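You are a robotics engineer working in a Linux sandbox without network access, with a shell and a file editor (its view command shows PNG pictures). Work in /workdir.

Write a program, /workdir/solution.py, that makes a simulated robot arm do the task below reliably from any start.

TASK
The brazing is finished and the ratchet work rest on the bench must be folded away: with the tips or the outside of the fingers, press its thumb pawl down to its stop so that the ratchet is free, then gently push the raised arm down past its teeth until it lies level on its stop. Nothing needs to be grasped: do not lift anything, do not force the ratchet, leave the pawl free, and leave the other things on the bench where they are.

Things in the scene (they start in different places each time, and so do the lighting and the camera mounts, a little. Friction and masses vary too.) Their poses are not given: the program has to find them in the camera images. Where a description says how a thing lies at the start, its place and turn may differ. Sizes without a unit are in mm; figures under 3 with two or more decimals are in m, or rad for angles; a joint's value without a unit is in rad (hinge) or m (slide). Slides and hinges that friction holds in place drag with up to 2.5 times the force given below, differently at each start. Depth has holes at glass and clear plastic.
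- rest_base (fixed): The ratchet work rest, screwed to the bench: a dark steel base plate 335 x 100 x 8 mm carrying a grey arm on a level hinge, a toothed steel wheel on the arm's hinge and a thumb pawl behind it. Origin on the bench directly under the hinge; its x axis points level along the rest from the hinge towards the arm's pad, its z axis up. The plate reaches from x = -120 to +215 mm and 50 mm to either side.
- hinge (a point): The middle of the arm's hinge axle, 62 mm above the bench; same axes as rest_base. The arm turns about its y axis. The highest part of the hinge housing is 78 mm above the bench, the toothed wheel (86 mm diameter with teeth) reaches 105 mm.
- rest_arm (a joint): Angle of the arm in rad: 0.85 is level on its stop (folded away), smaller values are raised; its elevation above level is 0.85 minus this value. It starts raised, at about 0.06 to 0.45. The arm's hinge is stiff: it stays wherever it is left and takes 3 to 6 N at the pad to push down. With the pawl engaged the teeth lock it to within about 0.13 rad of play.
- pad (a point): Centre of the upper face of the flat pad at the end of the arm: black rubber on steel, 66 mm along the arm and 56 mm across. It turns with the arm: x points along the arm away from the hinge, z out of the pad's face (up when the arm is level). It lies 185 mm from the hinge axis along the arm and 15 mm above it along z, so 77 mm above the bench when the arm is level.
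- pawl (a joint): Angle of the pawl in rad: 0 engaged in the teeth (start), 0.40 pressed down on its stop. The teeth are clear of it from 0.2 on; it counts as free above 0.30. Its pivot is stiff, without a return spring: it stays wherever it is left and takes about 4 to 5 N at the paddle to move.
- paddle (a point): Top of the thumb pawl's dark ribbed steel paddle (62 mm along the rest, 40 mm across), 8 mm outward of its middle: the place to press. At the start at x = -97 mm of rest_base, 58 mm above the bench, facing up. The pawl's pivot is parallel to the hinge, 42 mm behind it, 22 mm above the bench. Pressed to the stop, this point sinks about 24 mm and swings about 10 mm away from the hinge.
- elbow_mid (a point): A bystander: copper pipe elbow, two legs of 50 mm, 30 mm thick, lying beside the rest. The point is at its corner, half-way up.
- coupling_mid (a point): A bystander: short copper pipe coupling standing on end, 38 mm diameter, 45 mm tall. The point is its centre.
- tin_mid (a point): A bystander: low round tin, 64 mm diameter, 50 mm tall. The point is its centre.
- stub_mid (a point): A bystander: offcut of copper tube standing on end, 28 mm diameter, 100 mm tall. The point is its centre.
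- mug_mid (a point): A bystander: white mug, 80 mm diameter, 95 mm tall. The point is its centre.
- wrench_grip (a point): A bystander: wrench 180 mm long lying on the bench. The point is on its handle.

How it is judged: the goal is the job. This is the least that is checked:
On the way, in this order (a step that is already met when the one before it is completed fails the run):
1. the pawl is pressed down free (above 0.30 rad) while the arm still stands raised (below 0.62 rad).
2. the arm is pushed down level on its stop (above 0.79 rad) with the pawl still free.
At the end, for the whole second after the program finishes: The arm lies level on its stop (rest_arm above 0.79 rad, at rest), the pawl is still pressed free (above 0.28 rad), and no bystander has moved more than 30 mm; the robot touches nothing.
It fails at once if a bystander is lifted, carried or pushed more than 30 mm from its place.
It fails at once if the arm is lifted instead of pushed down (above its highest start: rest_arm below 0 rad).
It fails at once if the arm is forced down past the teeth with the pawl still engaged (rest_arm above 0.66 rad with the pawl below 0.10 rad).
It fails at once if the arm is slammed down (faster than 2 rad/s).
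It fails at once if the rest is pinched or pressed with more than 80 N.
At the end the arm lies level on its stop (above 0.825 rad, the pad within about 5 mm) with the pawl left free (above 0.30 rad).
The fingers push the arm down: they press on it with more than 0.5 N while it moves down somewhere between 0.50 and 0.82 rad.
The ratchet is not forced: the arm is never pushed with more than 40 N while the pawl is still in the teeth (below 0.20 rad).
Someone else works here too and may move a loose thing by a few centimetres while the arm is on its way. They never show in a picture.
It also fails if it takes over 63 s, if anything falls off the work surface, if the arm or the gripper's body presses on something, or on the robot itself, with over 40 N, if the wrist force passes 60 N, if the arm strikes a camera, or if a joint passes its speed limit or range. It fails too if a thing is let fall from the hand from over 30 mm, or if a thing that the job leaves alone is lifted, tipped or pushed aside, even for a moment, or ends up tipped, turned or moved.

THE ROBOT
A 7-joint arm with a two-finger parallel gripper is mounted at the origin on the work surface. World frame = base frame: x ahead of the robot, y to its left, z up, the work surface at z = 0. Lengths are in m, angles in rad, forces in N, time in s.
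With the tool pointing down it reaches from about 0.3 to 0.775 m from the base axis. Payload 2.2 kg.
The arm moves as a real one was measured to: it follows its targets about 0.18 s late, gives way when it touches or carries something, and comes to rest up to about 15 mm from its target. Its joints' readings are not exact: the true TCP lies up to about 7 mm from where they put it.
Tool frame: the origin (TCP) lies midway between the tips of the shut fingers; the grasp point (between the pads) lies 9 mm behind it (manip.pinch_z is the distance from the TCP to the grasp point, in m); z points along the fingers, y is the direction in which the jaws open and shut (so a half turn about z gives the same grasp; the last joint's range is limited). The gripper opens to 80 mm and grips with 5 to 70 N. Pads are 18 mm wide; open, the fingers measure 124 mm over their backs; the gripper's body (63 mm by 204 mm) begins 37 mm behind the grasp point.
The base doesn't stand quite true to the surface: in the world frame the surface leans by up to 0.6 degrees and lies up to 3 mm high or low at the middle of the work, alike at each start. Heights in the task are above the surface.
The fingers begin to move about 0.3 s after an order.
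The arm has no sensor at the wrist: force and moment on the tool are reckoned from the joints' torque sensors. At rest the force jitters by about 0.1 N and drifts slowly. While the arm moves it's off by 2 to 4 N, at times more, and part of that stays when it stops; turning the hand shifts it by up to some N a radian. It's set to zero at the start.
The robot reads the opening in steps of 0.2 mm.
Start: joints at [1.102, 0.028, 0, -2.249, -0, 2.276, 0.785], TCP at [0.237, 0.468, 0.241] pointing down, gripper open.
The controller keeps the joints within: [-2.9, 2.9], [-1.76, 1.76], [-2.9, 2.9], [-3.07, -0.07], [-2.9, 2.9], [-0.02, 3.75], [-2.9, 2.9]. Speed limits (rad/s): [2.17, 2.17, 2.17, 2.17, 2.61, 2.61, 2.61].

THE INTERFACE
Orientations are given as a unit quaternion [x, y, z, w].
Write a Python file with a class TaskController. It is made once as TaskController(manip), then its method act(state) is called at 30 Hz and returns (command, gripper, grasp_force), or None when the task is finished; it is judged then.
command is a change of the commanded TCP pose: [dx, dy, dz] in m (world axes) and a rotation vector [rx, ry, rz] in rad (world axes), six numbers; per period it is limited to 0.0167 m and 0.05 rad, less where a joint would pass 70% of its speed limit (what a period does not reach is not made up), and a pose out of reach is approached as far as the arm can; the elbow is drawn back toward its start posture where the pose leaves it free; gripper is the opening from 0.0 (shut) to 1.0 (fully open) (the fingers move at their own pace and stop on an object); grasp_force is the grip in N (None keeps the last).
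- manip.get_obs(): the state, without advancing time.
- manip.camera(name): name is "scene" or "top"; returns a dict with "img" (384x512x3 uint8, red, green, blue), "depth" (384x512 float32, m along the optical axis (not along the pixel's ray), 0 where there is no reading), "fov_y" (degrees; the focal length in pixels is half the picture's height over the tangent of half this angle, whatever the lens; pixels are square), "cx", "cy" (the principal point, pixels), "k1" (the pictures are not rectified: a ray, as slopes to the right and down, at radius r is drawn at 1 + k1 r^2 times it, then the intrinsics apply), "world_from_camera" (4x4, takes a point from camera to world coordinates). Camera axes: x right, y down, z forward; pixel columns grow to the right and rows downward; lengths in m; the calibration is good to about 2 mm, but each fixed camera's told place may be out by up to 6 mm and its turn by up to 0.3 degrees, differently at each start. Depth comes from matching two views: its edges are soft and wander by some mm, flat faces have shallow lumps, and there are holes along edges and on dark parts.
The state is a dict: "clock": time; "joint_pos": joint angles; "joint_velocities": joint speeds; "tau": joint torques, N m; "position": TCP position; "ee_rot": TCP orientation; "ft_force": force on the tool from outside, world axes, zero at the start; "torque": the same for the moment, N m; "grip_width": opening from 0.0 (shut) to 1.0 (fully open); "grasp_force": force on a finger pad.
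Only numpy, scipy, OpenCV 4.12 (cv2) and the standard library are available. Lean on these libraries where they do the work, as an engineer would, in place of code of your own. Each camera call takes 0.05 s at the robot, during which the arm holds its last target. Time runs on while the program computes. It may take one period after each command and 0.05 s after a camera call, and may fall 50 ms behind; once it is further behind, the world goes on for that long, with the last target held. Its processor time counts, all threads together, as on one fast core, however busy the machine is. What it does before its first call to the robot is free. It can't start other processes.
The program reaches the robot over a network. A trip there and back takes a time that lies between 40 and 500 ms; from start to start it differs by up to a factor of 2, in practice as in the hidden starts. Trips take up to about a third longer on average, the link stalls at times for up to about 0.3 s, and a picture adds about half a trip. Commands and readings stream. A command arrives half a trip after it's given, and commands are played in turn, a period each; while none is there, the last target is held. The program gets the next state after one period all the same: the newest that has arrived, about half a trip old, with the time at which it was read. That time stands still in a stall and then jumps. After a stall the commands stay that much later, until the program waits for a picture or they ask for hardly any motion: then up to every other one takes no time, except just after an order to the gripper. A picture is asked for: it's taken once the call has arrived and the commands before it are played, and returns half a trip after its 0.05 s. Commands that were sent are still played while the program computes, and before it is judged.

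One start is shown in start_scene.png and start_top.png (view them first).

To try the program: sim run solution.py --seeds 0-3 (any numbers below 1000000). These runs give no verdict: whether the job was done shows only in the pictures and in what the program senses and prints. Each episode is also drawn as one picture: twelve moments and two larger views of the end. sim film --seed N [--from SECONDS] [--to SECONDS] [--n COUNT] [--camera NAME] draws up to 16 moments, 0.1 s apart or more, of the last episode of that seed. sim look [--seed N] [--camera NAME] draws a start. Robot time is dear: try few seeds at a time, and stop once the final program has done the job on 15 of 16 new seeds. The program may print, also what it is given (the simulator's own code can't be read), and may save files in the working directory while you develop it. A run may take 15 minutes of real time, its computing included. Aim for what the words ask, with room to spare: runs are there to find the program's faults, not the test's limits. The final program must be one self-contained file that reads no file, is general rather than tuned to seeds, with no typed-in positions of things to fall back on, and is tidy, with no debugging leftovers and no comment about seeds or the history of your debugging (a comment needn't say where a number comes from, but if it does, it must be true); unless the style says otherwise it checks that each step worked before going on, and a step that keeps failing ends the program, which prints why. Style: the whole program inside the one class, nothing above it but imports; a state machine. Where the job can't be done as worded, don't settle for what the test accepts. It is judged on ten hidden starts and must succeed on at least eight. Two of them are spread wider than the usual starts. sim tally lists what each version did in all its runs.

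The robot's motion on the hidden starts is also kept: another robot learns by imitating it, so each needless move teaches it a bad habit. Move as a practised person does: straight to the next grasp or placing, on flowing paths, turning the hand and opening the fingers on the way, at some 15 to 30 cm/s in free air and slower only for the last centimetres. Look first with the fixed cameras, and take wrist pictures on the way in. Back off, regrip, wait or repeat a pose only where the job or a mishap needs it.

View /workdir/start_scene.png

View /workdir/start_top.png

```bash
cd /workdir; ls -la; sim --help; sim run --help; sim look --help; sim film --help; python -V; nproc
```

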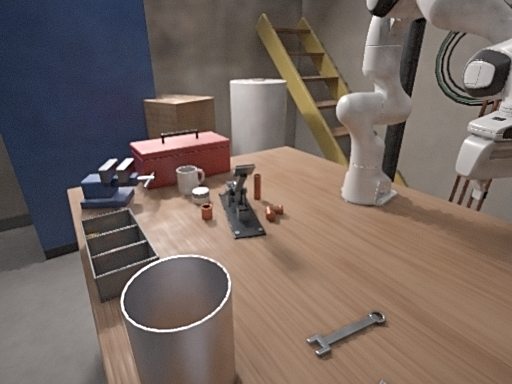

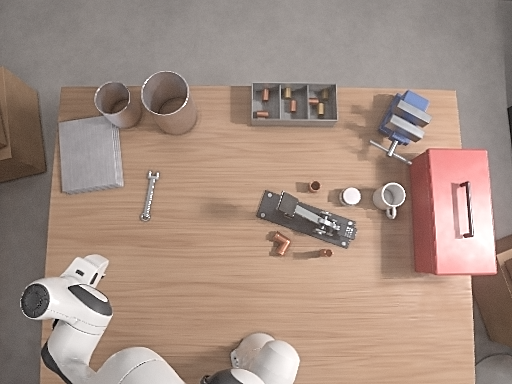

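```text
total 560
drwxr-xr-x  3 agent agent   4096 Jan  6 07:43 .
drwxr-xr-x 23 root  root    4096 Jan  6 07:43 ..
drwxr-xr-x  2 agent agent   4096 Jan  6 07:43 pics
-rw-r--r--  1 agent agent 282751 Jan  1  1970 start_scene.png
-rw-r--r--  1 agent agent 270655 Jan  1  1970 start_top.png
usage: sim [-h] {run,look,film,tally} ...

positional arguments:
  {run,look,film,tally}

options:
  -h, --help            show this help message and exit
usage: sim run [-h] [--seeds SEEDS] [--film] program

positional arguments:
  program

options:
  -h, --help     show this help message and exit
  --seeds SEEDS
  --film
usage: sim look [-h] [--seed SEED] [--camera CAMERA]

options:
  -h, --help       show this help message and exit
  --seed SEED
  --camera CAMERA
usage: sim film [-h] [--seed SEED] [--from START] [--to STOP] [--n N]
                [--camera CAMERA]

options:
  -h, --help       show this help message and exit
  --seed SEED
  --from START
  --to STOP
  --n N
  --camera CAMERA
Python 3.13.15
4
```

```bash
cd /workdir; mkdir -p data; cat > cap.py <<'E'
import numpy as np, pickle, os, time
class TaskController:
    def __init__(s, manip):
        s.m=manip
    def act(s, st):
        d={'st':st}
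        for n in ('top','scene'):
            d[n]=s.m.camera(n)
            d[n+'2']=s.m.camera(n)
        k=len(os.listdir('/workdir/data'))
        pickle.dump(d,open('/workdir/data/c%02d_%d.pkl'%(k,time.time_ns()%100000),'wb'))
        print(k,st, s.m.pinch_z, [a for a in dir(s.m) if a[0]!='_'])
        print({a:b for a,b in d['top'].items() if a not in('img','depth')})
        print({a:b for a,b in d['scene'].items() if a not in('img','depth')})
        return None
E
time sim run cap.py --seeds 0-7; ls data pics; python -c "import matplotlib"
```

```text
seed 0: ran (1.94 s)
  peaks (forces smoothed over 0.04 s; joint_speed as a share of its limit): {'wrist_N': 0.07, 'joint_speed': 0.0}
  printed:
    2 {'clock': 0.0, 'joint_pos': array([ 1.10189500e+00,  2.66885298e-02,  1.07274588e-04, -2.24792940e+00,
            9.62851055e-08,  2.27616377e+00,  7.85409297e-01]), 'joint_velocities': array([-0.00189068, -0.00100517, -0.00141475, -0.00022963,  0.00064691,
            0.00172764,  0.000349  ]), 'tau': array([-8.26722738e-03, -2.90586388e+01,  4.78816622e-02,  2.06248552e+01,
            4.72297542e-01,  2.20130287e+00,  2.20615458e-01]), 'position': array([0.23737326, 0.46870111, 0.24201794]), 'ee_rot': array([ 8.52003804e-01,  5.23535023e-01,  6.57757782e-04, -4.05909888e-04]), 'ft_force': array([0., 0., 0.]), 'torque': array([-0.00156379, -0.00101152, -0.00235219]), 'grasp_force': 0.0, 'grip_width': 1.0002484472049689} 0.0088 ['MotionError', 'camera', 'get_obs', 'pinch_z']
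    {'fov_y': 54.94198245296017, 'cx': 253.45723823089716, 'cy': 197.66651171727773, 'k1': -0.08047308629361026, 'world_from_camera': array([[-7.31204409e-03, -9.87528098e-01,  1.57272981e-01,
             3.44684783e-01],
           [-9.99965038e-01,  7.85902870e-03,  2.85632799e-03,
            -9.82118756e-04],
           [-4.05671702e-03, -1.57246597e-01, -9.87551037e-01,
             1.26415579e+00],
           [ 0.00000000e+00,  0.00000000e+00,  0.00000000e+00,
             1.00000000e+00]])}
    {'fov_y': 66.74199446371225, 'cx': 253.05016503170074, 'cy': 192.03241250598137, 'k1': -0.007872387748146872, 'world_from_camera': array([[-0.84969693,  0.2473221 , -0.46566824,  0.89670875],
           [ 0.52719478,  0.41355679, -0.74231829,  0.63304541],
           [ 0.00898854, -0.87624343, -0.48178486,  0.52694445],
           [ 0.        ,  0.        ,  0.        ,  1.        ]])}
seed 1: ran (1.93 s)
  peaks (forces smoothed over 0.04 s; joint_speed as a share of its limit): {'wrist_N': 0.07, 'joint_speed': 0.0}
  printed:
    1 {'clock': 0.0, 'joint_pos': array([ 1.10190093e+00,  2.66939676e-02,  9.89997773e-05, -2.24793531e+00,
            1.77242942e-06,  2.27617947e+00,  7.85397569e-01]), 'joint_velocities': array([-0.00161814, -0.00031301,  0.00214112,  0.00138272,  0.00088086,
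            0.00031292,  0.00088297]), 'tau': array([-5.28641882e-03, -2.90364588e+01,  5.85444192e-02,  2.06512580e+01,
            4.92055246e-01,  2.20982156e+00,  2.20268178e-01]), 'position': array([0.23737446, 0.46870112, 0.24201391]), 'ee_rot': array([ 8.52001629e-01,  5.23538560e-01,  6.59337334e-04, -4.07494252e-04]), 'ft_force': array([0., 0., 0.]), 'torque': array([ 0.00232116, -0.00531071,  0.00157123]), 'grasp_force': 0.0, 'grip_width': 1.0002484472049689} 0.0088 ['MotionError', 'camera', 'get_obs', 'pinch_z']
    {'fov_y': 54.94198245296017, 'cx': 253.45723823089716, 'cy': 197.66651171727773, 'k1': -0.08047308629361026, 'world_from_camera': array([[-0.01990613, -0.98593981,  0.16591094,  0.32711202],
           [-0.99975231,  0.02128109,  0.0065136 ,  0.00946713],
           [-0.00995279, -0.16574018, -0.98611923,  1.28522114],
           [ 0.        ,  0.        ,  0.        ,  1.        ]])}
    {'fov_y': 66.74199446371225, 'cx': 253.05016503170074, 'cy': 192.03241250598137, 'k1': -0.007872387748146872, 'world_from_camera': array([[-0.8354422 ,  0.2490358 , -0.48991581,  0.89962396],
           [ 0.54953314,  0.38997089, -0.73887484,  0.61185662],
           [ 0.00704661, -0.8865122 , -0.46265156,  0.48845423],
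           [ 0.        ,  0.        ,  0.        ,  1.        ]])}
seed 2: ran (2.11 s)
  peaks (forces smoothed over 0.04 s; joint_speed as a share of its limit): {'wrist_N': 0.07, 'joint_speed': 0.0}
  printed:
    3 {'clock': 0.0, 'joint_pos': array([ 1.10190892e+00,  2.66941707e-02,  1.02815972e-04, -2.24792996e+00,
           -4.68308963e-06,  2.27618423e+00,  7.85401524e-01]), 'joint_velocities': array([ 0.00113493,  0.00043062,  0.00124574, -0.00158839,  0.00065078,
           -0.00063807,  0.00030684]), 'tau': array([-8.66736392e-03, -2.90568175e+01,  2.53945857e-02,  2.06246132e+01,
            4.78374003e-01,  2.20280820e+00,  1.96624231e-01]), 'position': array([0.23737099, 0.46870645, 0.24201655]), 'ee_rot': array([ 8.51998477e-01,  5.23543682e-01,  6.64816580e-04, -4.08041867e-04]), 'ft_force': array([0., 0., 0.]), 'torque': array([ 0.00058458,  0.00304978, -0.00166102]), 'grasp_force': 0.0, 'grip_width': 1.0002484472049689} 0.0088 ['MotionError', 'camera', 'get_obs', 'pinch_z']
    {'fov_y': 54.94198245296017, 'cx': 253.45723823089716, 'cy': 197.66651171727773, 'k1': -0.08047308629361026, 'world_from_camera': array([[ 0.01436871, -0.9867856 ,  0.16139309,  0.33852438],
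           [-0.9996675 , -0.01763331, -0.01881349,  0.02639096],
           [ 0.02141077, -0.1610691 , -0.98671086,  1.29066589],
           [ 0.        ,  0.        ,  0.        ,  1.        ]])}
    {'fov_y': 66.74199446371225, 'cx': 253.05016503170074, 'cy': 192.03241250598137, 'k1': -0.007872387748146872, 'world_from_camera': array([[-0.84534505,  0.26551243, -0.46356758,  0.91606201],
           [ 0.5337113 ,  0.381858  , -0.75454404,  0.63928535],
           [-0.02332383, -0.88526132, -0.46450876,  0.51281124],
           [ 0.        ,  0.        ,  0.        ,  1.        ]])}
seed 3: ran (1.84 s)
  peaks (forces smoothed over 0.04 s; joint_speed as a share of its limit): {'wrist_N': 0.07, 'joint_speed': 0.0}
  printed:
    0 {'clock': 0.0, 'joint_pos': array([ 1.10190316e+00,  2.66931030e-02,  9.68896156e-05, -2.24793063e+00,
            9.75830748e-06,  2.27617634e+00,  7.85403395e-01]), 'joint_velocities': array([ 1.62064014e-04,  7.98460892e-04, -2.38998994e-04, -1.15444466e-03,
           -2.52183880e-04, -2.23582708e-03,  6.37887996e-05]), 'tau': array([ 1.38511648e-02, -2.90473459e+01,  3.69745437e-02,  2.06043573e+01,
            4.77797362e-01,  2.21568205e+00,  2.24897249e-01]), 'position': array([0.23737421, 0.46870269, 0.24201612]), 'ee_rot': array([ 8.52004475e-01,  5.23533926e-01,  6.58787708e-04, -4.10696654e-04]), 'ft_force': array([0., 0., 0.]), 'torque': array([-0.00154483, -0.0021476 , -0.00328405]), 'grasp_force': 0.0, 'grip_width': 1.0002484472049689} 0.0088 ['MotionError', 'camera', 'get_obs', 'pinch_z']
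    {'fov_y': 54.94198245296017, 'cx': 253.45723823089716, 'cy': 197.66651171727773, 'k1': -0.08047308629361026, 'world_from_camera': array([[ 0.02327656, -0.99106978,  0.13129699,  0.3515513 ],
           [-0.99964463, -0.02136615,  0.01594049,  0.00958755],
           [-0.01299282, -0.13162137, -0.99121491,  1.29151916],
           [ 0.        ,  0.        ,  0.        ,  1.        ]])}
    {'fov_y': 66.74199446371225, 'cx': 253.05016503170074, 'cy': 192.03241250598137, 'k1': -0.007872387748146872, 'world_from_camera': array([[-0.84320431,  0.25871577, -0.47124585,  0.91528195],
           [ 0.53754898,  0.3945085 , -0.74525441,  0.62383743],
           [-0.00689857, -0.88171945, -0.47172366,  0.51399326],
           [ 0.        ,  0.        ,  0.        ,  1.        ]])}
seed 4: ran (1.83 s)
  peaks (forces smoothed over 0.04 s; joint_speed as a share of its limit): {'wrist_N': 0.07, 'joint_speed': 0.0}
  printed:
    4 {'clock': 0.0, 'joint_pos': array([ 1.10190233e+00,  2.66942174e-02,  1.01140450e-04, -2.24792587e+00,
            3.01015748e-06,  2.27617594e+00,  7.85390518e-01]), 'joint_velocities': array([-5.65768632e-04, -1.06093614e-03, -7.26838778e-04,  2.09926054e-04,
            4.62634504e-04, -1.47514692e-03,  5.89564047e-05]), 'tau': array([-7.07669025e-04, -2.90747680e+01,  2.88692348e-02,  2.06286808e+01,
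            4.67707384e-01,  2.23200778e+00,  1.91251118e-01]), 'position': array([0.23737404, 0.46870472, 0.24201756]), 'ee_rot': array([ 8.51999065e-01,  5.23542728e-01,  6.61485511e-04, -4.09399611e-04]), 'ft_force': array([0., 0., 0.]), 'torque': array([ 0.00609986, -0.00438117,  0.00655055]), 'grasp_force': 0.0, 'grip_width': 1.0002484472049689} 0.0088 ['MotionError', 'camera', 'get_obs', 'pinch_z']
    {'fov_y': 54.94198245296017, 'cx': 253.45723823089716, 'cy': 197.66651171727773, 'k1': -0.08047308629361026, 'world_from_camera': array([[ 0.01192594, -0.98575921,  0.16773952,  0.32815747],
           [-0.99973654, -0.00846451,  0.02133562, -0.00365539],
           [-0.01961195, -0.16794977, -0.98560045,  1.28853657],
           [ 0.        ,  0.        ,  0.        ,  1.        ]])}
    {'fov_y': 66.74199446371225, 'cx': 253.05016503170074, 'cy': 192.03241250598137, 'k1': -0.007872387748146872, 'world_from_camera': array([[-0.83007496,  0.25775446, -0.49450804,  0.91285421],
           [ 0.55761468,  0.37341088, -0.74137048,  0.64892201],
           [-0.00643687, -0.89113801, -0.45368669,  0.51377275],
           [ 0.        ,  0.        ,  0.        ,  1.        ]])}
seed 5: ran (2.03 s)
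  peaks (forces smoothed over 0.04 s; joint_speed as a share of its limit): {'wrist_N': 0.07, 'joint_speed': 0.0}
  printed:
    5 {'clock': 0.0, 'joint_pos': array([ 1.10190361e+00,  2.66879258e-02,  9.95976083e-05, -2.24793968e+00,
            4.13732259e-06,  2.27616848e+00,  7.85388721e-01]), 'joint_velocities': array([-0.00094106, -0.0018854 ,  0.00069557, -0.00025869,  0.00056935,
           -0.00345247, -0.00102164]), 'tau': array([ 8.54357285e-03, -2.90801551e+01,  4.91975989e-02,  2.05941479e+01,
            4.63704942e-01,  2.19729982e+00,  2.29666800e-01]), 'position': array([0.23737105, 0.46869878, 0.24201421]), 'ee_rot': array([ 8.51998859e-01,  5.23543074e-01,  6.54894748e-04, -4.05828216e-04]), 'ft_force': array([0., 0., 0.]), 'torque': array([-0.00051551,  0.00137985,  0.00221192]), 'grasp_force': 0.0, 'grip_width': 1.0002484472049689} 0.0088 ['MotionError', 'camera', 'get_obs', 'pinch_z']
    {'fov_y': 54.94198245296017, 'cx': 253.45723823089716, 'cy': 197.66651171727773, 'k1': -0.08047308629361026, 'world_from_camera': array([[-0.01613949, -0.98810358,  0.15294061,  0.33709347],
           [-0.9998109 ,  0.01428905, -0.01319058,  0.02136226],
           [ 0.01084829, -0.15312458, -0.98814735,  1.27638392],
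           [ 0.        ,  0.        ,  0.        ,  1.        ]])}
    {'fov_y': 66.74199446371225, 'cx': 253.05016503170074, 'cy': 192.03241250598137, 'k1': -0.007872387748146872, 'world_from_camera': array([[-0.86227969,  0.21535434, -0.45836258,  0.90308526],
           [ 0.50593744,  0.40632024, -0.76087527,  0.62092341],
           [ 0.0223842 , -0.88799008, -0.45931751,  0.51276707],
           [ 0.        ,  0.        ,  0.        ,  1.        ]])}
seed 6: ran (1.97 s)
  peaks (forces smoothed over 0.04 s; joint_speed as a share of its limit): {'wrist_N': 0.07, 'joint_speed': 0.0}
  printed:
    6 {'clock': 0.0, 'joint_pos': array([ 1.10189446e+00,  2.66869512e-02,  9.93832933e-05, -2.24793318e+00,
           -6.65497880e-06,  2.27618321e+00,  7.85398988e-01]), 'joint_velocities': array([ 9.59709741e-05, -1.20684120e-03, -4.65950045e-04,  3.47785557e-04,
            1.27157025e-04, -1.58901599e-03,  2.35459645e-04]), 'tau': array([ 1.81020872e-02, -2.90376081e+01,  4.88282322e-02,  2.06288341e+01,
            4.53904145e-01,  2.21417739e+00,  2.04782502e-01]), 'position': array([0.23737918, 0.46870133, 0.24201885]), 'ee_rot': array([ 8.52002159e-01,  5.23537687e-01,  6.66505718e-04, -4.08134625e-04]), 'ft_force': array([0., 0., 0.]), 'torque': array([0.00268359, 0.00097659, 0.00124467]), 'grasp_force': 0.0, 'grip_width': 1.0002484472049689} 0.0088 ['MotionError', 'camera', 'get_obs', 'pinch_z']
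    {'fov_y': 54.94198245296017, 'cx': 253.45723823089716, 'cy': 197.66651171727773, 'k1': -0.08047308629361026, 'world_from_camera': array([[ 0.01265438, -0.98988872,  0.14128052,  0.36425256],
           [-0.99991654, -0.01215954,  0.00436531, -0.00464945],
           [-0.00260327, -0.14132397, -0.98995998,  1.27872666],
           [ 0.        ,  0.        ,  0.        ,  1.        ]])}
    {'fov_y': 66.74199446371225, 'cx': 253.05016503170074, 'cy': 192.03241250598137, 'k1': -0.007872387748146872, 'world_from_camera': array([[-0.84370538,  0.25554296, -0.47207947,  0.89839492],
           [ 0.53680522,  0.40356643, -0.740928  ,  0.62729059],
           [ 0.00117649, -0.87853966, -0.47766796,  0.51945706],
           [ 0.        ,  0.        ,  0.        ,  1.        ]])}
seed 7: ran (1.89 s)
  peaks (forces smoothed over 0.04 s; joint_speed as a share of its limit): {'wrist_N': 0.07, 'joint_speed': 0.0}
  printed:
    7 {'clock': 0.0, 'joint_pos': array([ 1.10189664e+00,  2.66944197e-02,  9.81190417e-05, -2.24794196e+00,
            3.05798950e-06,  2.27617040e+00,  7.85398676e-01]), 'joint_velocities': array([ 5.74731230e-05, -6.96828013e-05,  1.65829758e-03, -1.29778247e-03,
            4.34620807e-04, -3.72649130e-04, -6.38987865e-04]), 'tau': array([ 3.72440278e-02, -2.90721973e+01,  1.19393916e-02,  2.06493594e+01,
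            4.66076582e-01,  2.17745706e+00,  2.22245645e-01]), 'position': array([0.23737463, 0.46869575, 0.24200998]), 'ee_rot': array([ 8.52003496e-01,  5.23535533e-01,  6.52201300e-04, -4.03668466e-04]), 'ft_force': array([0., 0., 0.]), 'torque': array([-0.00327579,  0.00219375,  0.005943  ]), 'grasp_force': 0.0, 'grip_width': 1.0002484472049689} 0.0088 ['MotionError', 'camera', 'get_obs', 'pinch_z']
    {'fov_y': 54.94198245296017, 'cx': 253.45723823089716, 'cy': 197.66651171727773, 'k1': -0.08047308629361026, 'world_from_camera': array([[ 2.96118952e-02, -9.85054374e-01,  1.69679159e-01,
             3.23959056e-01],
           [-9.99401116e-01, -2.61368820e-02,  2.26775710e-02,
             1.33810041e-04],
           [-1.79037563e-02, -1.70249066e-01, -9.85238403e-01,
             1.26917240e+00],
           [ 0.00000000e+00,  0.00000000e+00,  0.00000000e+00,
             1.00000000e+00]])}
    {'fov_y': 66.74199446371225, 'cx': 253.05016503170074, 'cy': 192.03241250598137, 'k1': -0.007872387748146872, 'world_from_camera': array([[-0.84953989,  0.25315009, -0.46281422,  0.89108162],
           [ 0.52707945,  0.37131036, -0.76440557,  0.61609307],
           [-0.02166163, -0.89333289, -0.44887317,  0.4877908 ],
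           [ 0.        ,  0.        ,  0.        ,  1.        ]])}
8 run
data:
c00_97509.pkl
c01_95468.pkl
c02_83983.pkl
c03_83003.pkl
c04_94163.pkl
c05_91532.pkl
c06_5690.pkl
c07_35825.pkl

pics:

real	0m11.486s
user	0m0.021s
sys	0m0.017s
Traceback (most recent call last):
  File "<string>", line 1, in <module>
    import matplotlib
ModuleNotFoundError: No module named 'matplotlib'
```

```bash
cd /workdir; cat > v.py <<'E'
import pickle,glob,numpy as np,cv2
def load(): return [pickle.load(open(f,'rb')) for f in sorted(glob.glob('data/c*.pkl'))]
def cloud(c):
    h,w=c['depth'].shape; f=h/2/np.tan(np.radians(c['fov_y'])/2)
    u,v=np.meshgrid(np.arange(w),np.arange(h))
    d=np.stack([(u-c['cx'])/f,(v-c['cy'])/f],-1); r=d.copy()
    for _ in range(8): r=d/(1+c['k1']*(r**2).sum(-1,keepdims=True))
    P=np.dstack([r,np.ones((h,w))])*c['depth'][...,None]
    T=c['world_from_camera']; return P@T[:3,:3].T+T[:3,3]
if __name__=='__main__':
    D=load()
    cv2.imwrite('a.png',np.vstack([np.hstack([d['top']['img'][...,::-1] for d in D[i:i+4]]) for i in (0,4)]+[np.hstack([d['scene']['img'][...,::-1] for d in D[i:i+4]]) for i in (0,4)]))
    rows=[]
    for k in (2,0,1):
      d=D[k];r=[]
      for n,(x,y) in (('top',(225,135)),('scene',(160,130))):
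        c=d[n];P=cloud(c)
        z=cv2.applyColorMap(np.clip((P[...,2]+.01)/.15*255,0,255).astype('u1'),cv2.COLORMAP_TURBO);z[c['depth']==0]=0
        for im in (c['img'][...,::-1],z): r.append(cv2.resize(im[y:y+160,x:x+160],None,fx=3,fy=3,interpolation=cv2.INTER_CUBIC if im is not z else 0))
      rows.append(np.hstack(r))
    cv2.imwrite('b.png',np.vstack(rows))
E
python v.py
```

View /workdir/a.png

View /workdir/b.png

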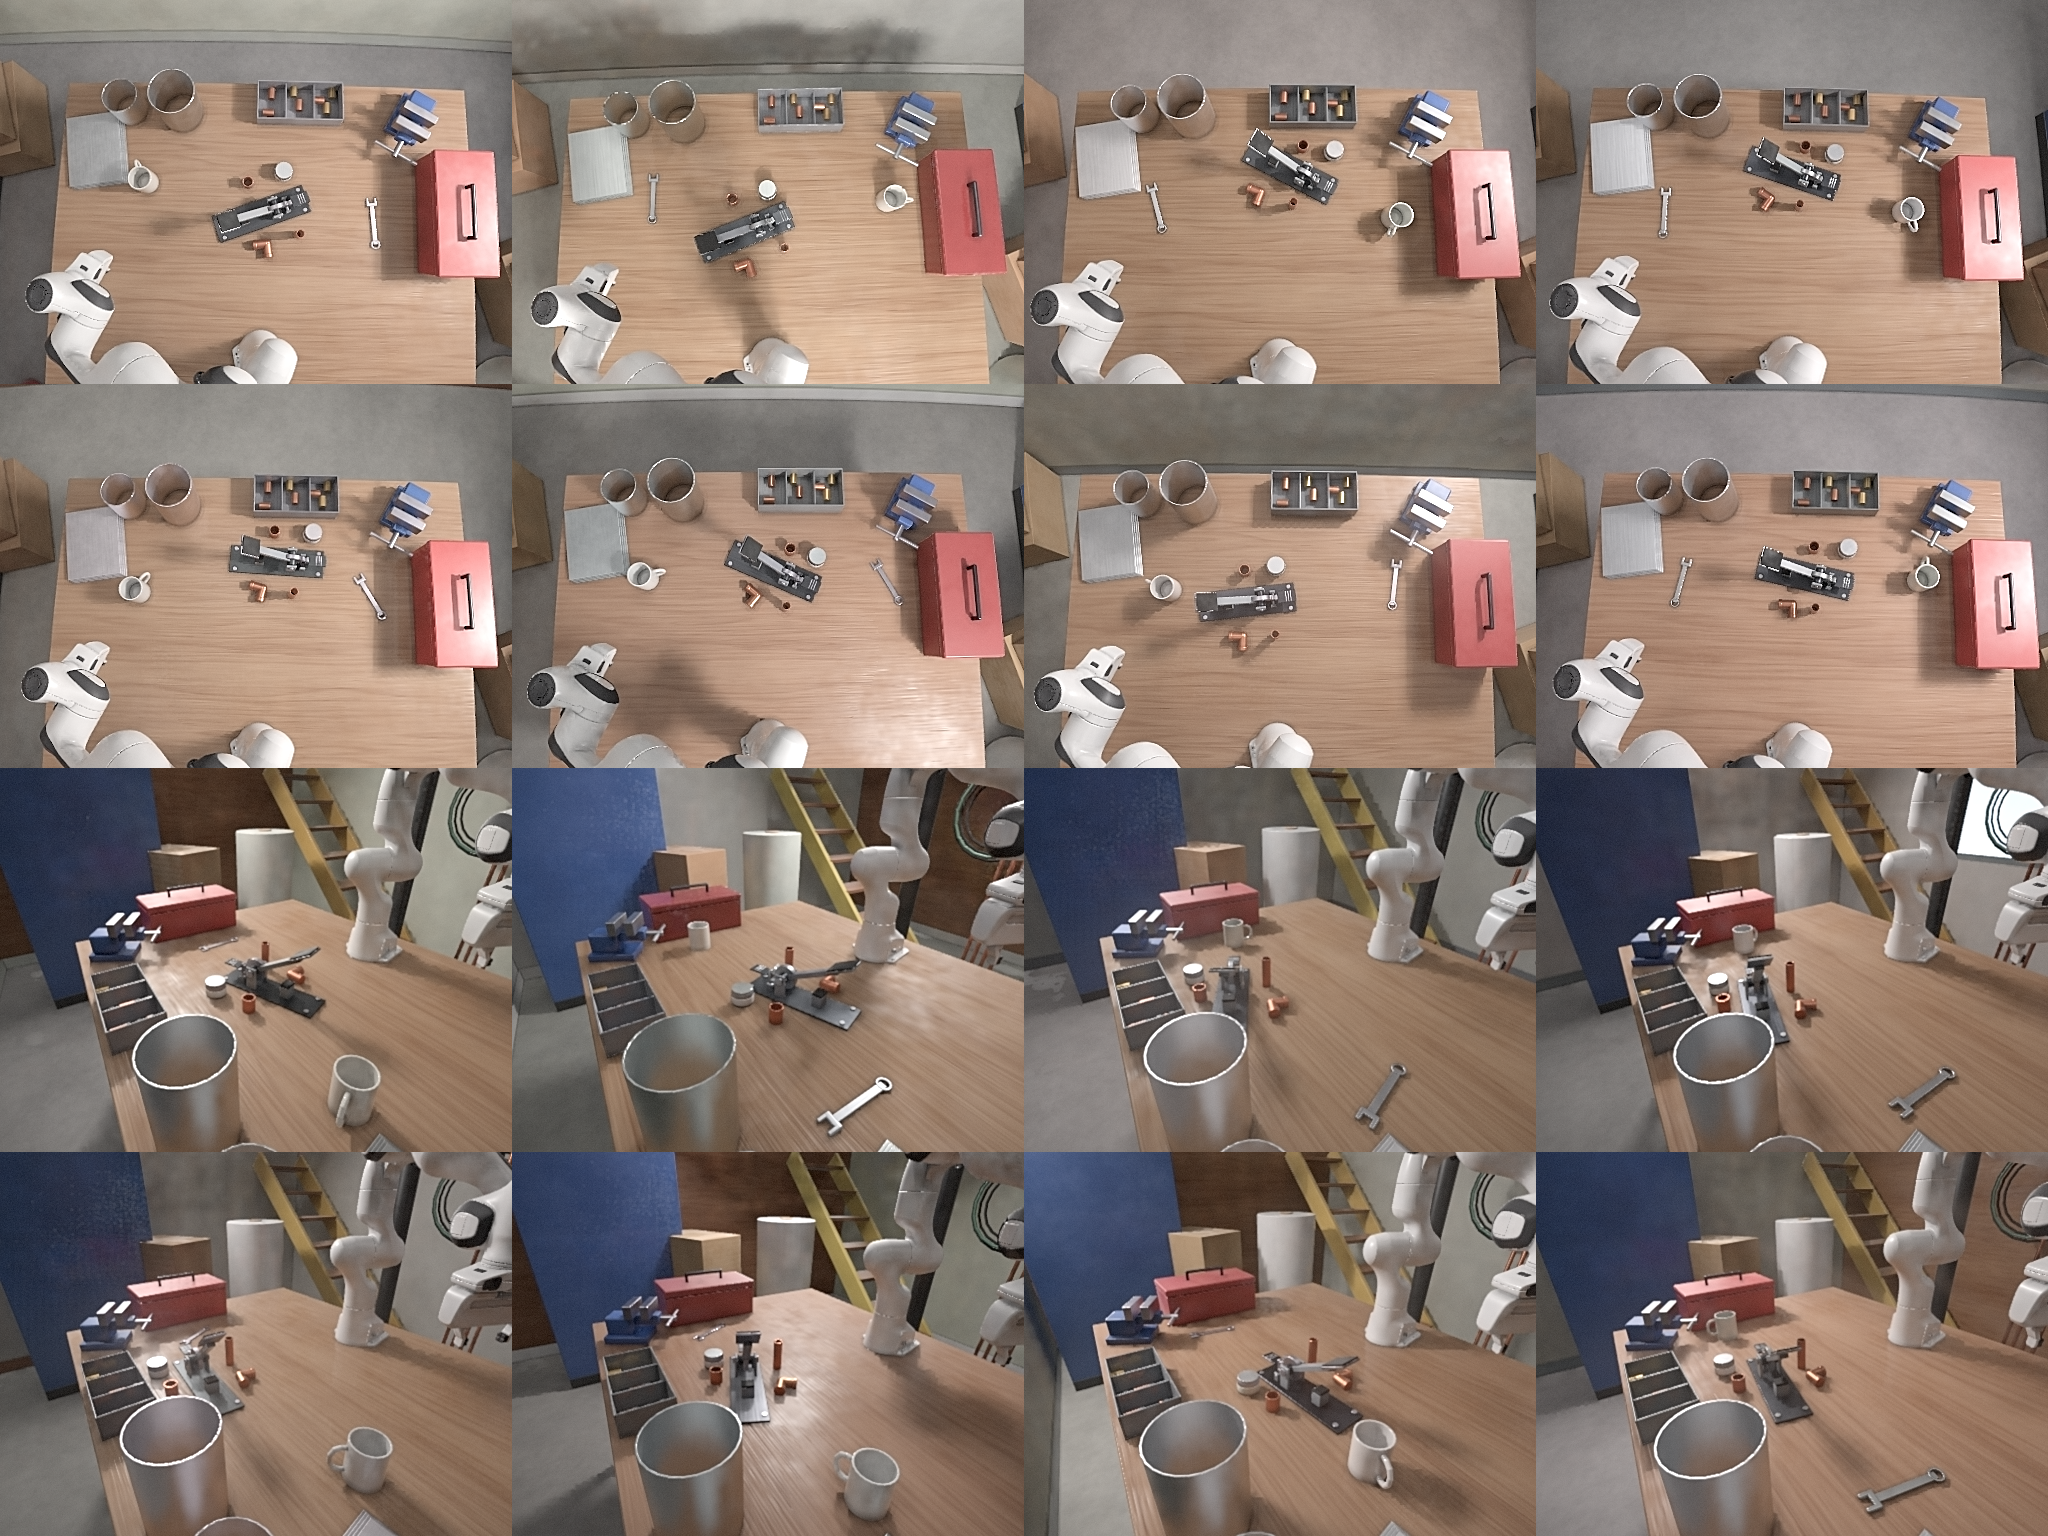

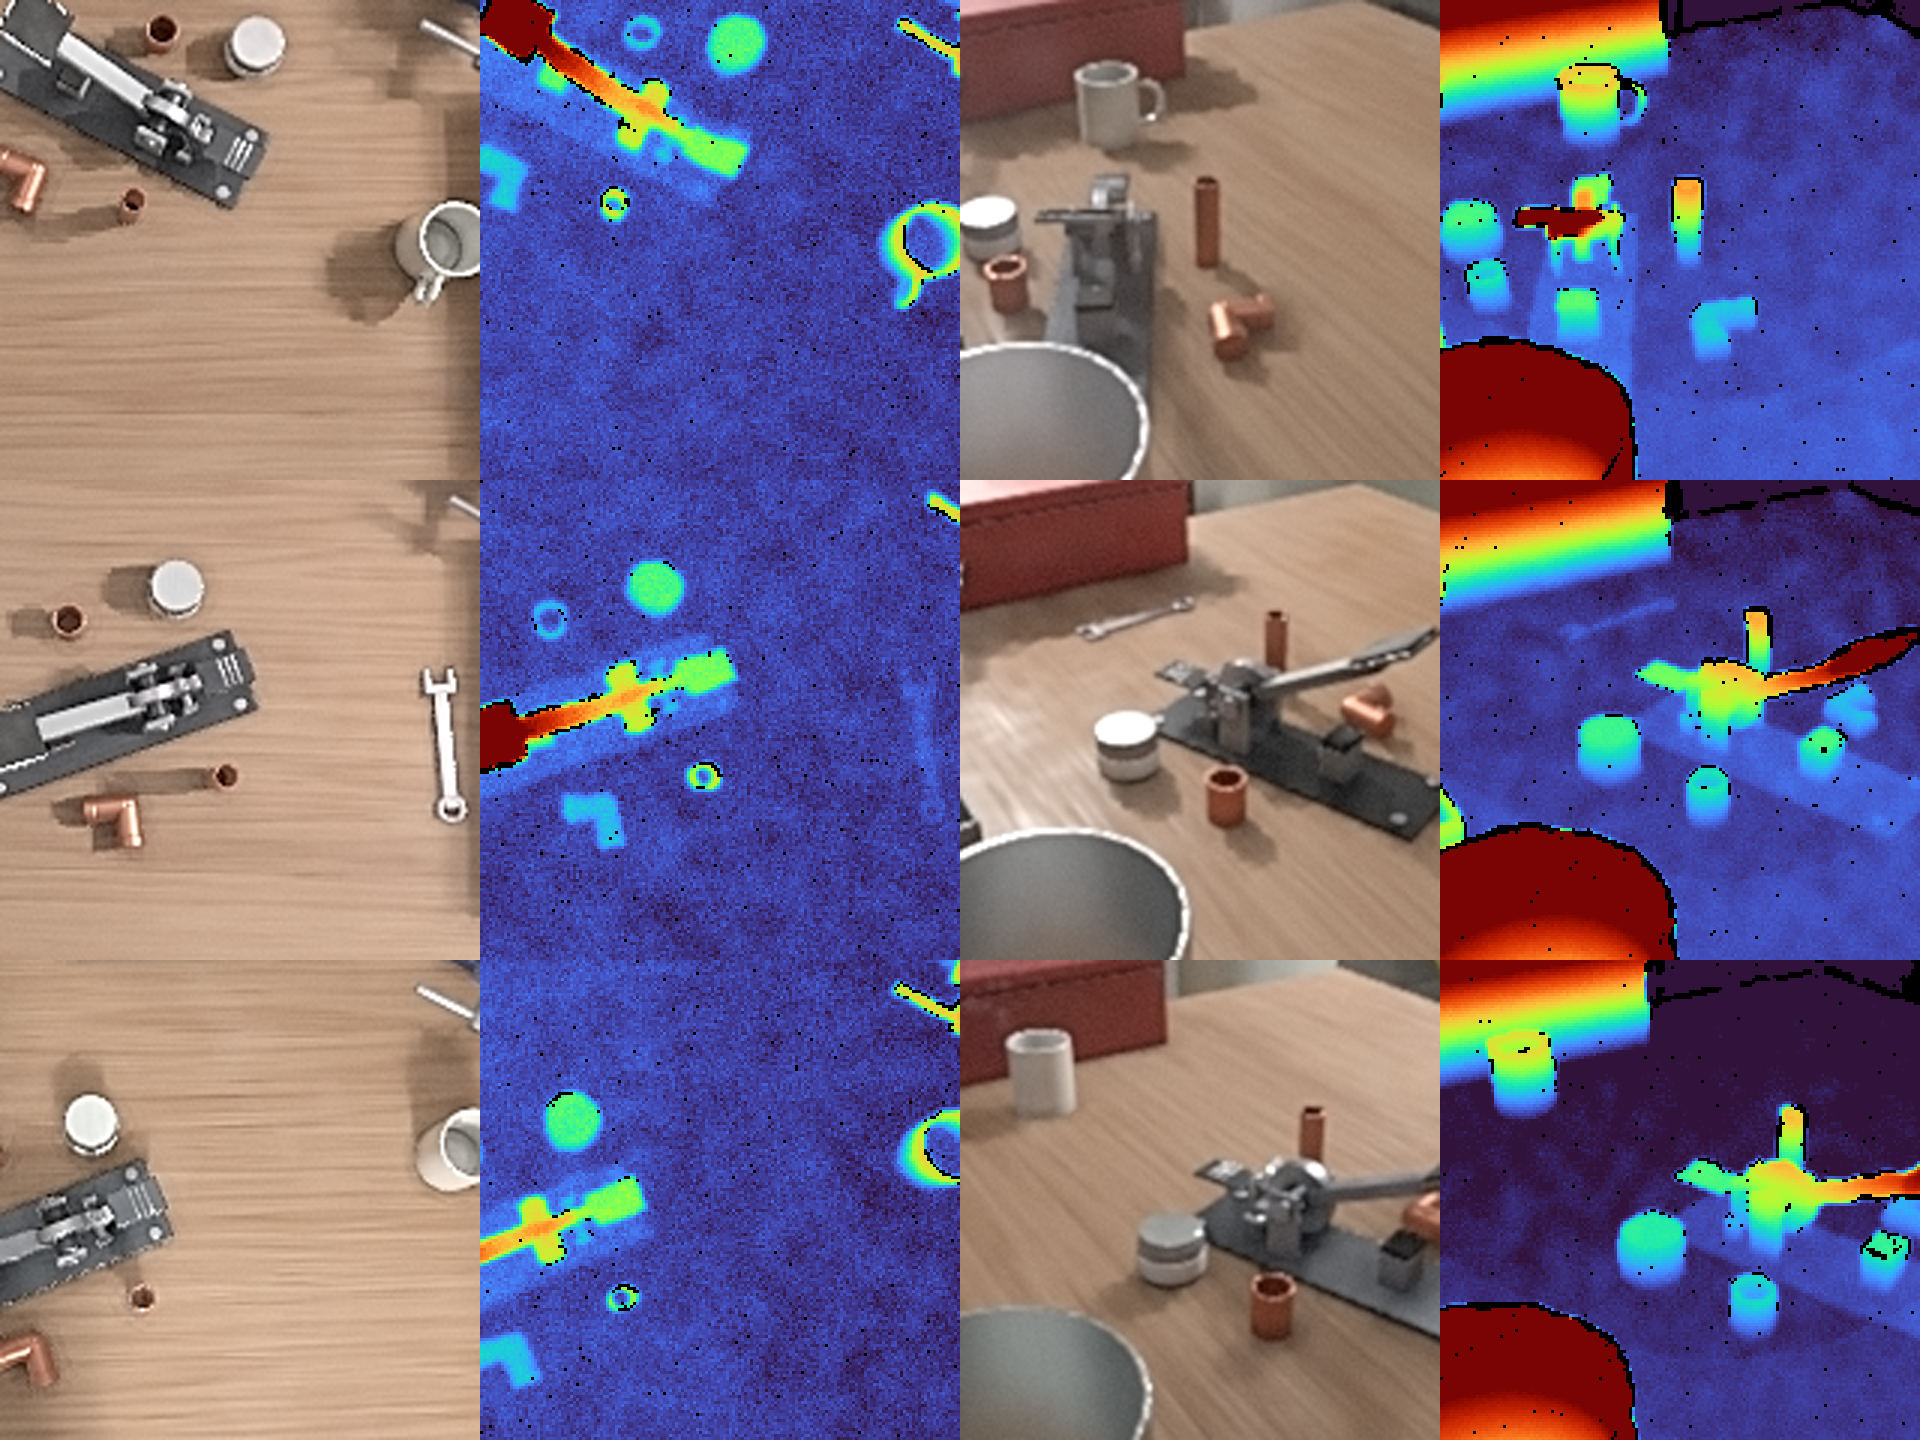

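```bash
cd /workdir; cat > w.py <<'E'
from v import *
from scipy import ndimage as ni, optimize as op
D=load()
def level(c):
    P=cloud(c); ok=c['depth']>0
    m=ok&(abs(P[...,2])<.03)&(np.hypot(P[...,0]-.5,P[...,1])<.35)
    Q=P[m][::5]
    for t in (.03,.008,.005,.004):
        A=np.c_[Q[:,:2],np.ones(len(Q))]
        k=np.ones(len(Q),bool) if t==.03 else abs(A@pl-Q[:,2])<t
        pl=np.linalg.lstsq(A[k],Q[k,2],rcond=None)[0]
    P[...,2]-=P[...,:2]@pl[:2]+pl[2]
    return P,ok,pl
def box(p,c,h):
    q=abs(p-c)-h; return np.linalg.norm(np.maximum(q,0),axis=1)+np.minimum(q.max(1),0)
def loc(P,x):
    c,s=np.cos(x[2]),np.sin(x[2]); return (P-[x[0],x[1],0])@np.array([[c,-s,0],[s,c,0],[0,0,1]])
def arm(p,e):
    c,s=np.cos(e),np.sin(e); return (p-[0,0,.062])@np.array([[c,0,-s],[0,1,0],[s,0,c]])
def res(x,P):
    p=loc(P,x)*1000;a=arm(p/1000,x[3])*1000
    w=np.maximum(np.hypot(p[:,0],p[:,2]-62)-41,abs(p[:,1])-8)
    return np.min([box(a,[185,0,10],[33,28,5]),box(a,[90,0,0],[90,12,7]),w,box(p,[0,0,40],[15,40,38]),box(p,[-89,0,55],[31,20,3])],0)
S=[[],[]];A=[[],[]]
for d in D:
    P,ok,pl=level(d['top'])
    L,n=ni.label(ok&(P[...,2]>.035)&(P[...,2]<.26))
    for i in range(1,n+1):
        Q=P[L==i]
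        if len(Q)<300: continue
        m=Q.mean(0)
        if np.hypot(m[0]-.53,m[1]+.05)>.17: continue
        u=np.linalg.svd(Q[:,:2]-m[:2],full_matrices=False)[2][0]
        if np.corrcoef(Q[:,:2]@u,Q[:,2])[0,1]<0:u=-u
        r=op.least_squares(res,[*(m[:2]-.05*u),np.arctan2(u[1],u[0]),.6],args=(Q,),loss='soft_l1',f_scale=2)
        P2,ok2,pl2=level(d['scene']);Q2=P2[ok2&(P2[...,2]>.04)];Q2=Q2[res(r.x,Q2)<15]
        r2=op.least_squares(res,r.x,args=(Q2,),loss='soft_l1',f_scale=2)
        print(r.x.round(3),len(Q),np.median(abs(r.fun)).round(1),(r2.x-r.x).round(3),len(Q2),'plane',(pl@[.5,-.1,1]).round(4),pl[:2].round(4),(pl2@[.5,-.1,1]).round(4),pl2[:2].round(4))
        for j,(PP,o,x) in enumerate(((P,ok,r.x),(P2,ok2,r2.x))):
            p=loc(PP[o],x);S[j].append(p[(abs(p[:,1])<.2)&(abs(p[:,0])<.3)&(p[:,2]<.26)]);A[j].append(arm(S[j][-1],x[3]))
def plot(p,i,j,col,x0,y0,H):
    im=np.zeros((H,1000,3),'u1')
    for g in range(-300,300,20):
        cv2.line(im,(int((g+x0)*2),0),(int((g+x0)*2),H),(90,90,90) if g%100==0 else (35,35,35));cv2.line(im,(0,int((y0-g)*2)),(1000,int((y0-g)*2)),(90,90,90) if g%100==0 else (35,35,35))
    o=np.argsort(col);p=p[o];col=col[o]
    u=((p[:,i]*1000+x0)*2).astype(int);v=((y0-p[:,j]*1000)*2).astype(int);k=(u>=0)&(u<1000)&(v>=0)&(v<H)
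    im[v[k],u[k]]=cv2.applyColorMap(np.clip(col*255,0,255).astype('u1')[:,None],cv2.COLORMAP_TURBO)[k,0];return im
cols=[]
for j in (0,1):
    p=np.vstack(S[j]);a=np.vstack(A[j]);n=abs(p[:,1])<.045;q=p[p[:,2]>.015];aa=a[(p[:,2]>.07)&n]
    cols.append(np.vstack([plot(q,0,1,q[:,2]/.13,260,160,640),plot(p[n],0,2,.1+abs(p[n,1])/.05,260,130,280),plot(aa,0,2,.1+abs(aa[:,1])/.05,260,50,160),plot(aa,0,1,aa[:,2]/.04+.4,260,50,200)]))
cv2.imwrite('a.png',np.hstack(cols))
E
python w.py
```

View /workdir/a.png

```text
[ 0.485 -0.041  1.953  0.512] 1170 2.0 [-0.002  0.003 -0.039 -0.021] 868 plane 0.0001 [0.0037 0.0019] -0.0015 [0.0059 0.0092]
[ 0.623 -0.083  1.076  0.52 ] 1250 2.0 [-0.011 -0.005 -0.    -0.   ] 436 plane 0.001 [0.0041 0.0065] 0.0003 [0.0002 0.0149]
[ 0.627 -0.047  1.263  0.751] 1074 2.1 [-0.015 -0.002  0.003 -0.027] 660 plane 0.0004 [0.0077 0.0057] -0.009 [0.006  0.0158]
[ 0.623 -0.1    1.505  0.704] 1143 2.2 [-0.002 -0.003  0.003 -0.027] 733 plane -0.0046 [0.0023 0.0051] 0.0015 [0.0041 0.0114]
[ 0.559 -0.06   1.142  0.822] 1157 2.7 [-0.001 -0.004  0.032 -0.075] 647 plane -0.0023 [0.0045 0.0065] 0.0034 [0.0016 0.0086]
[ 0.557 -0.068  1.378  0.513] 1230 1.9 [-0.008  0.003 -0.024 -0.001] 545 plane -0.0006 [0.008 0.005] -0.0009 [0.0018 0.0119]
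```

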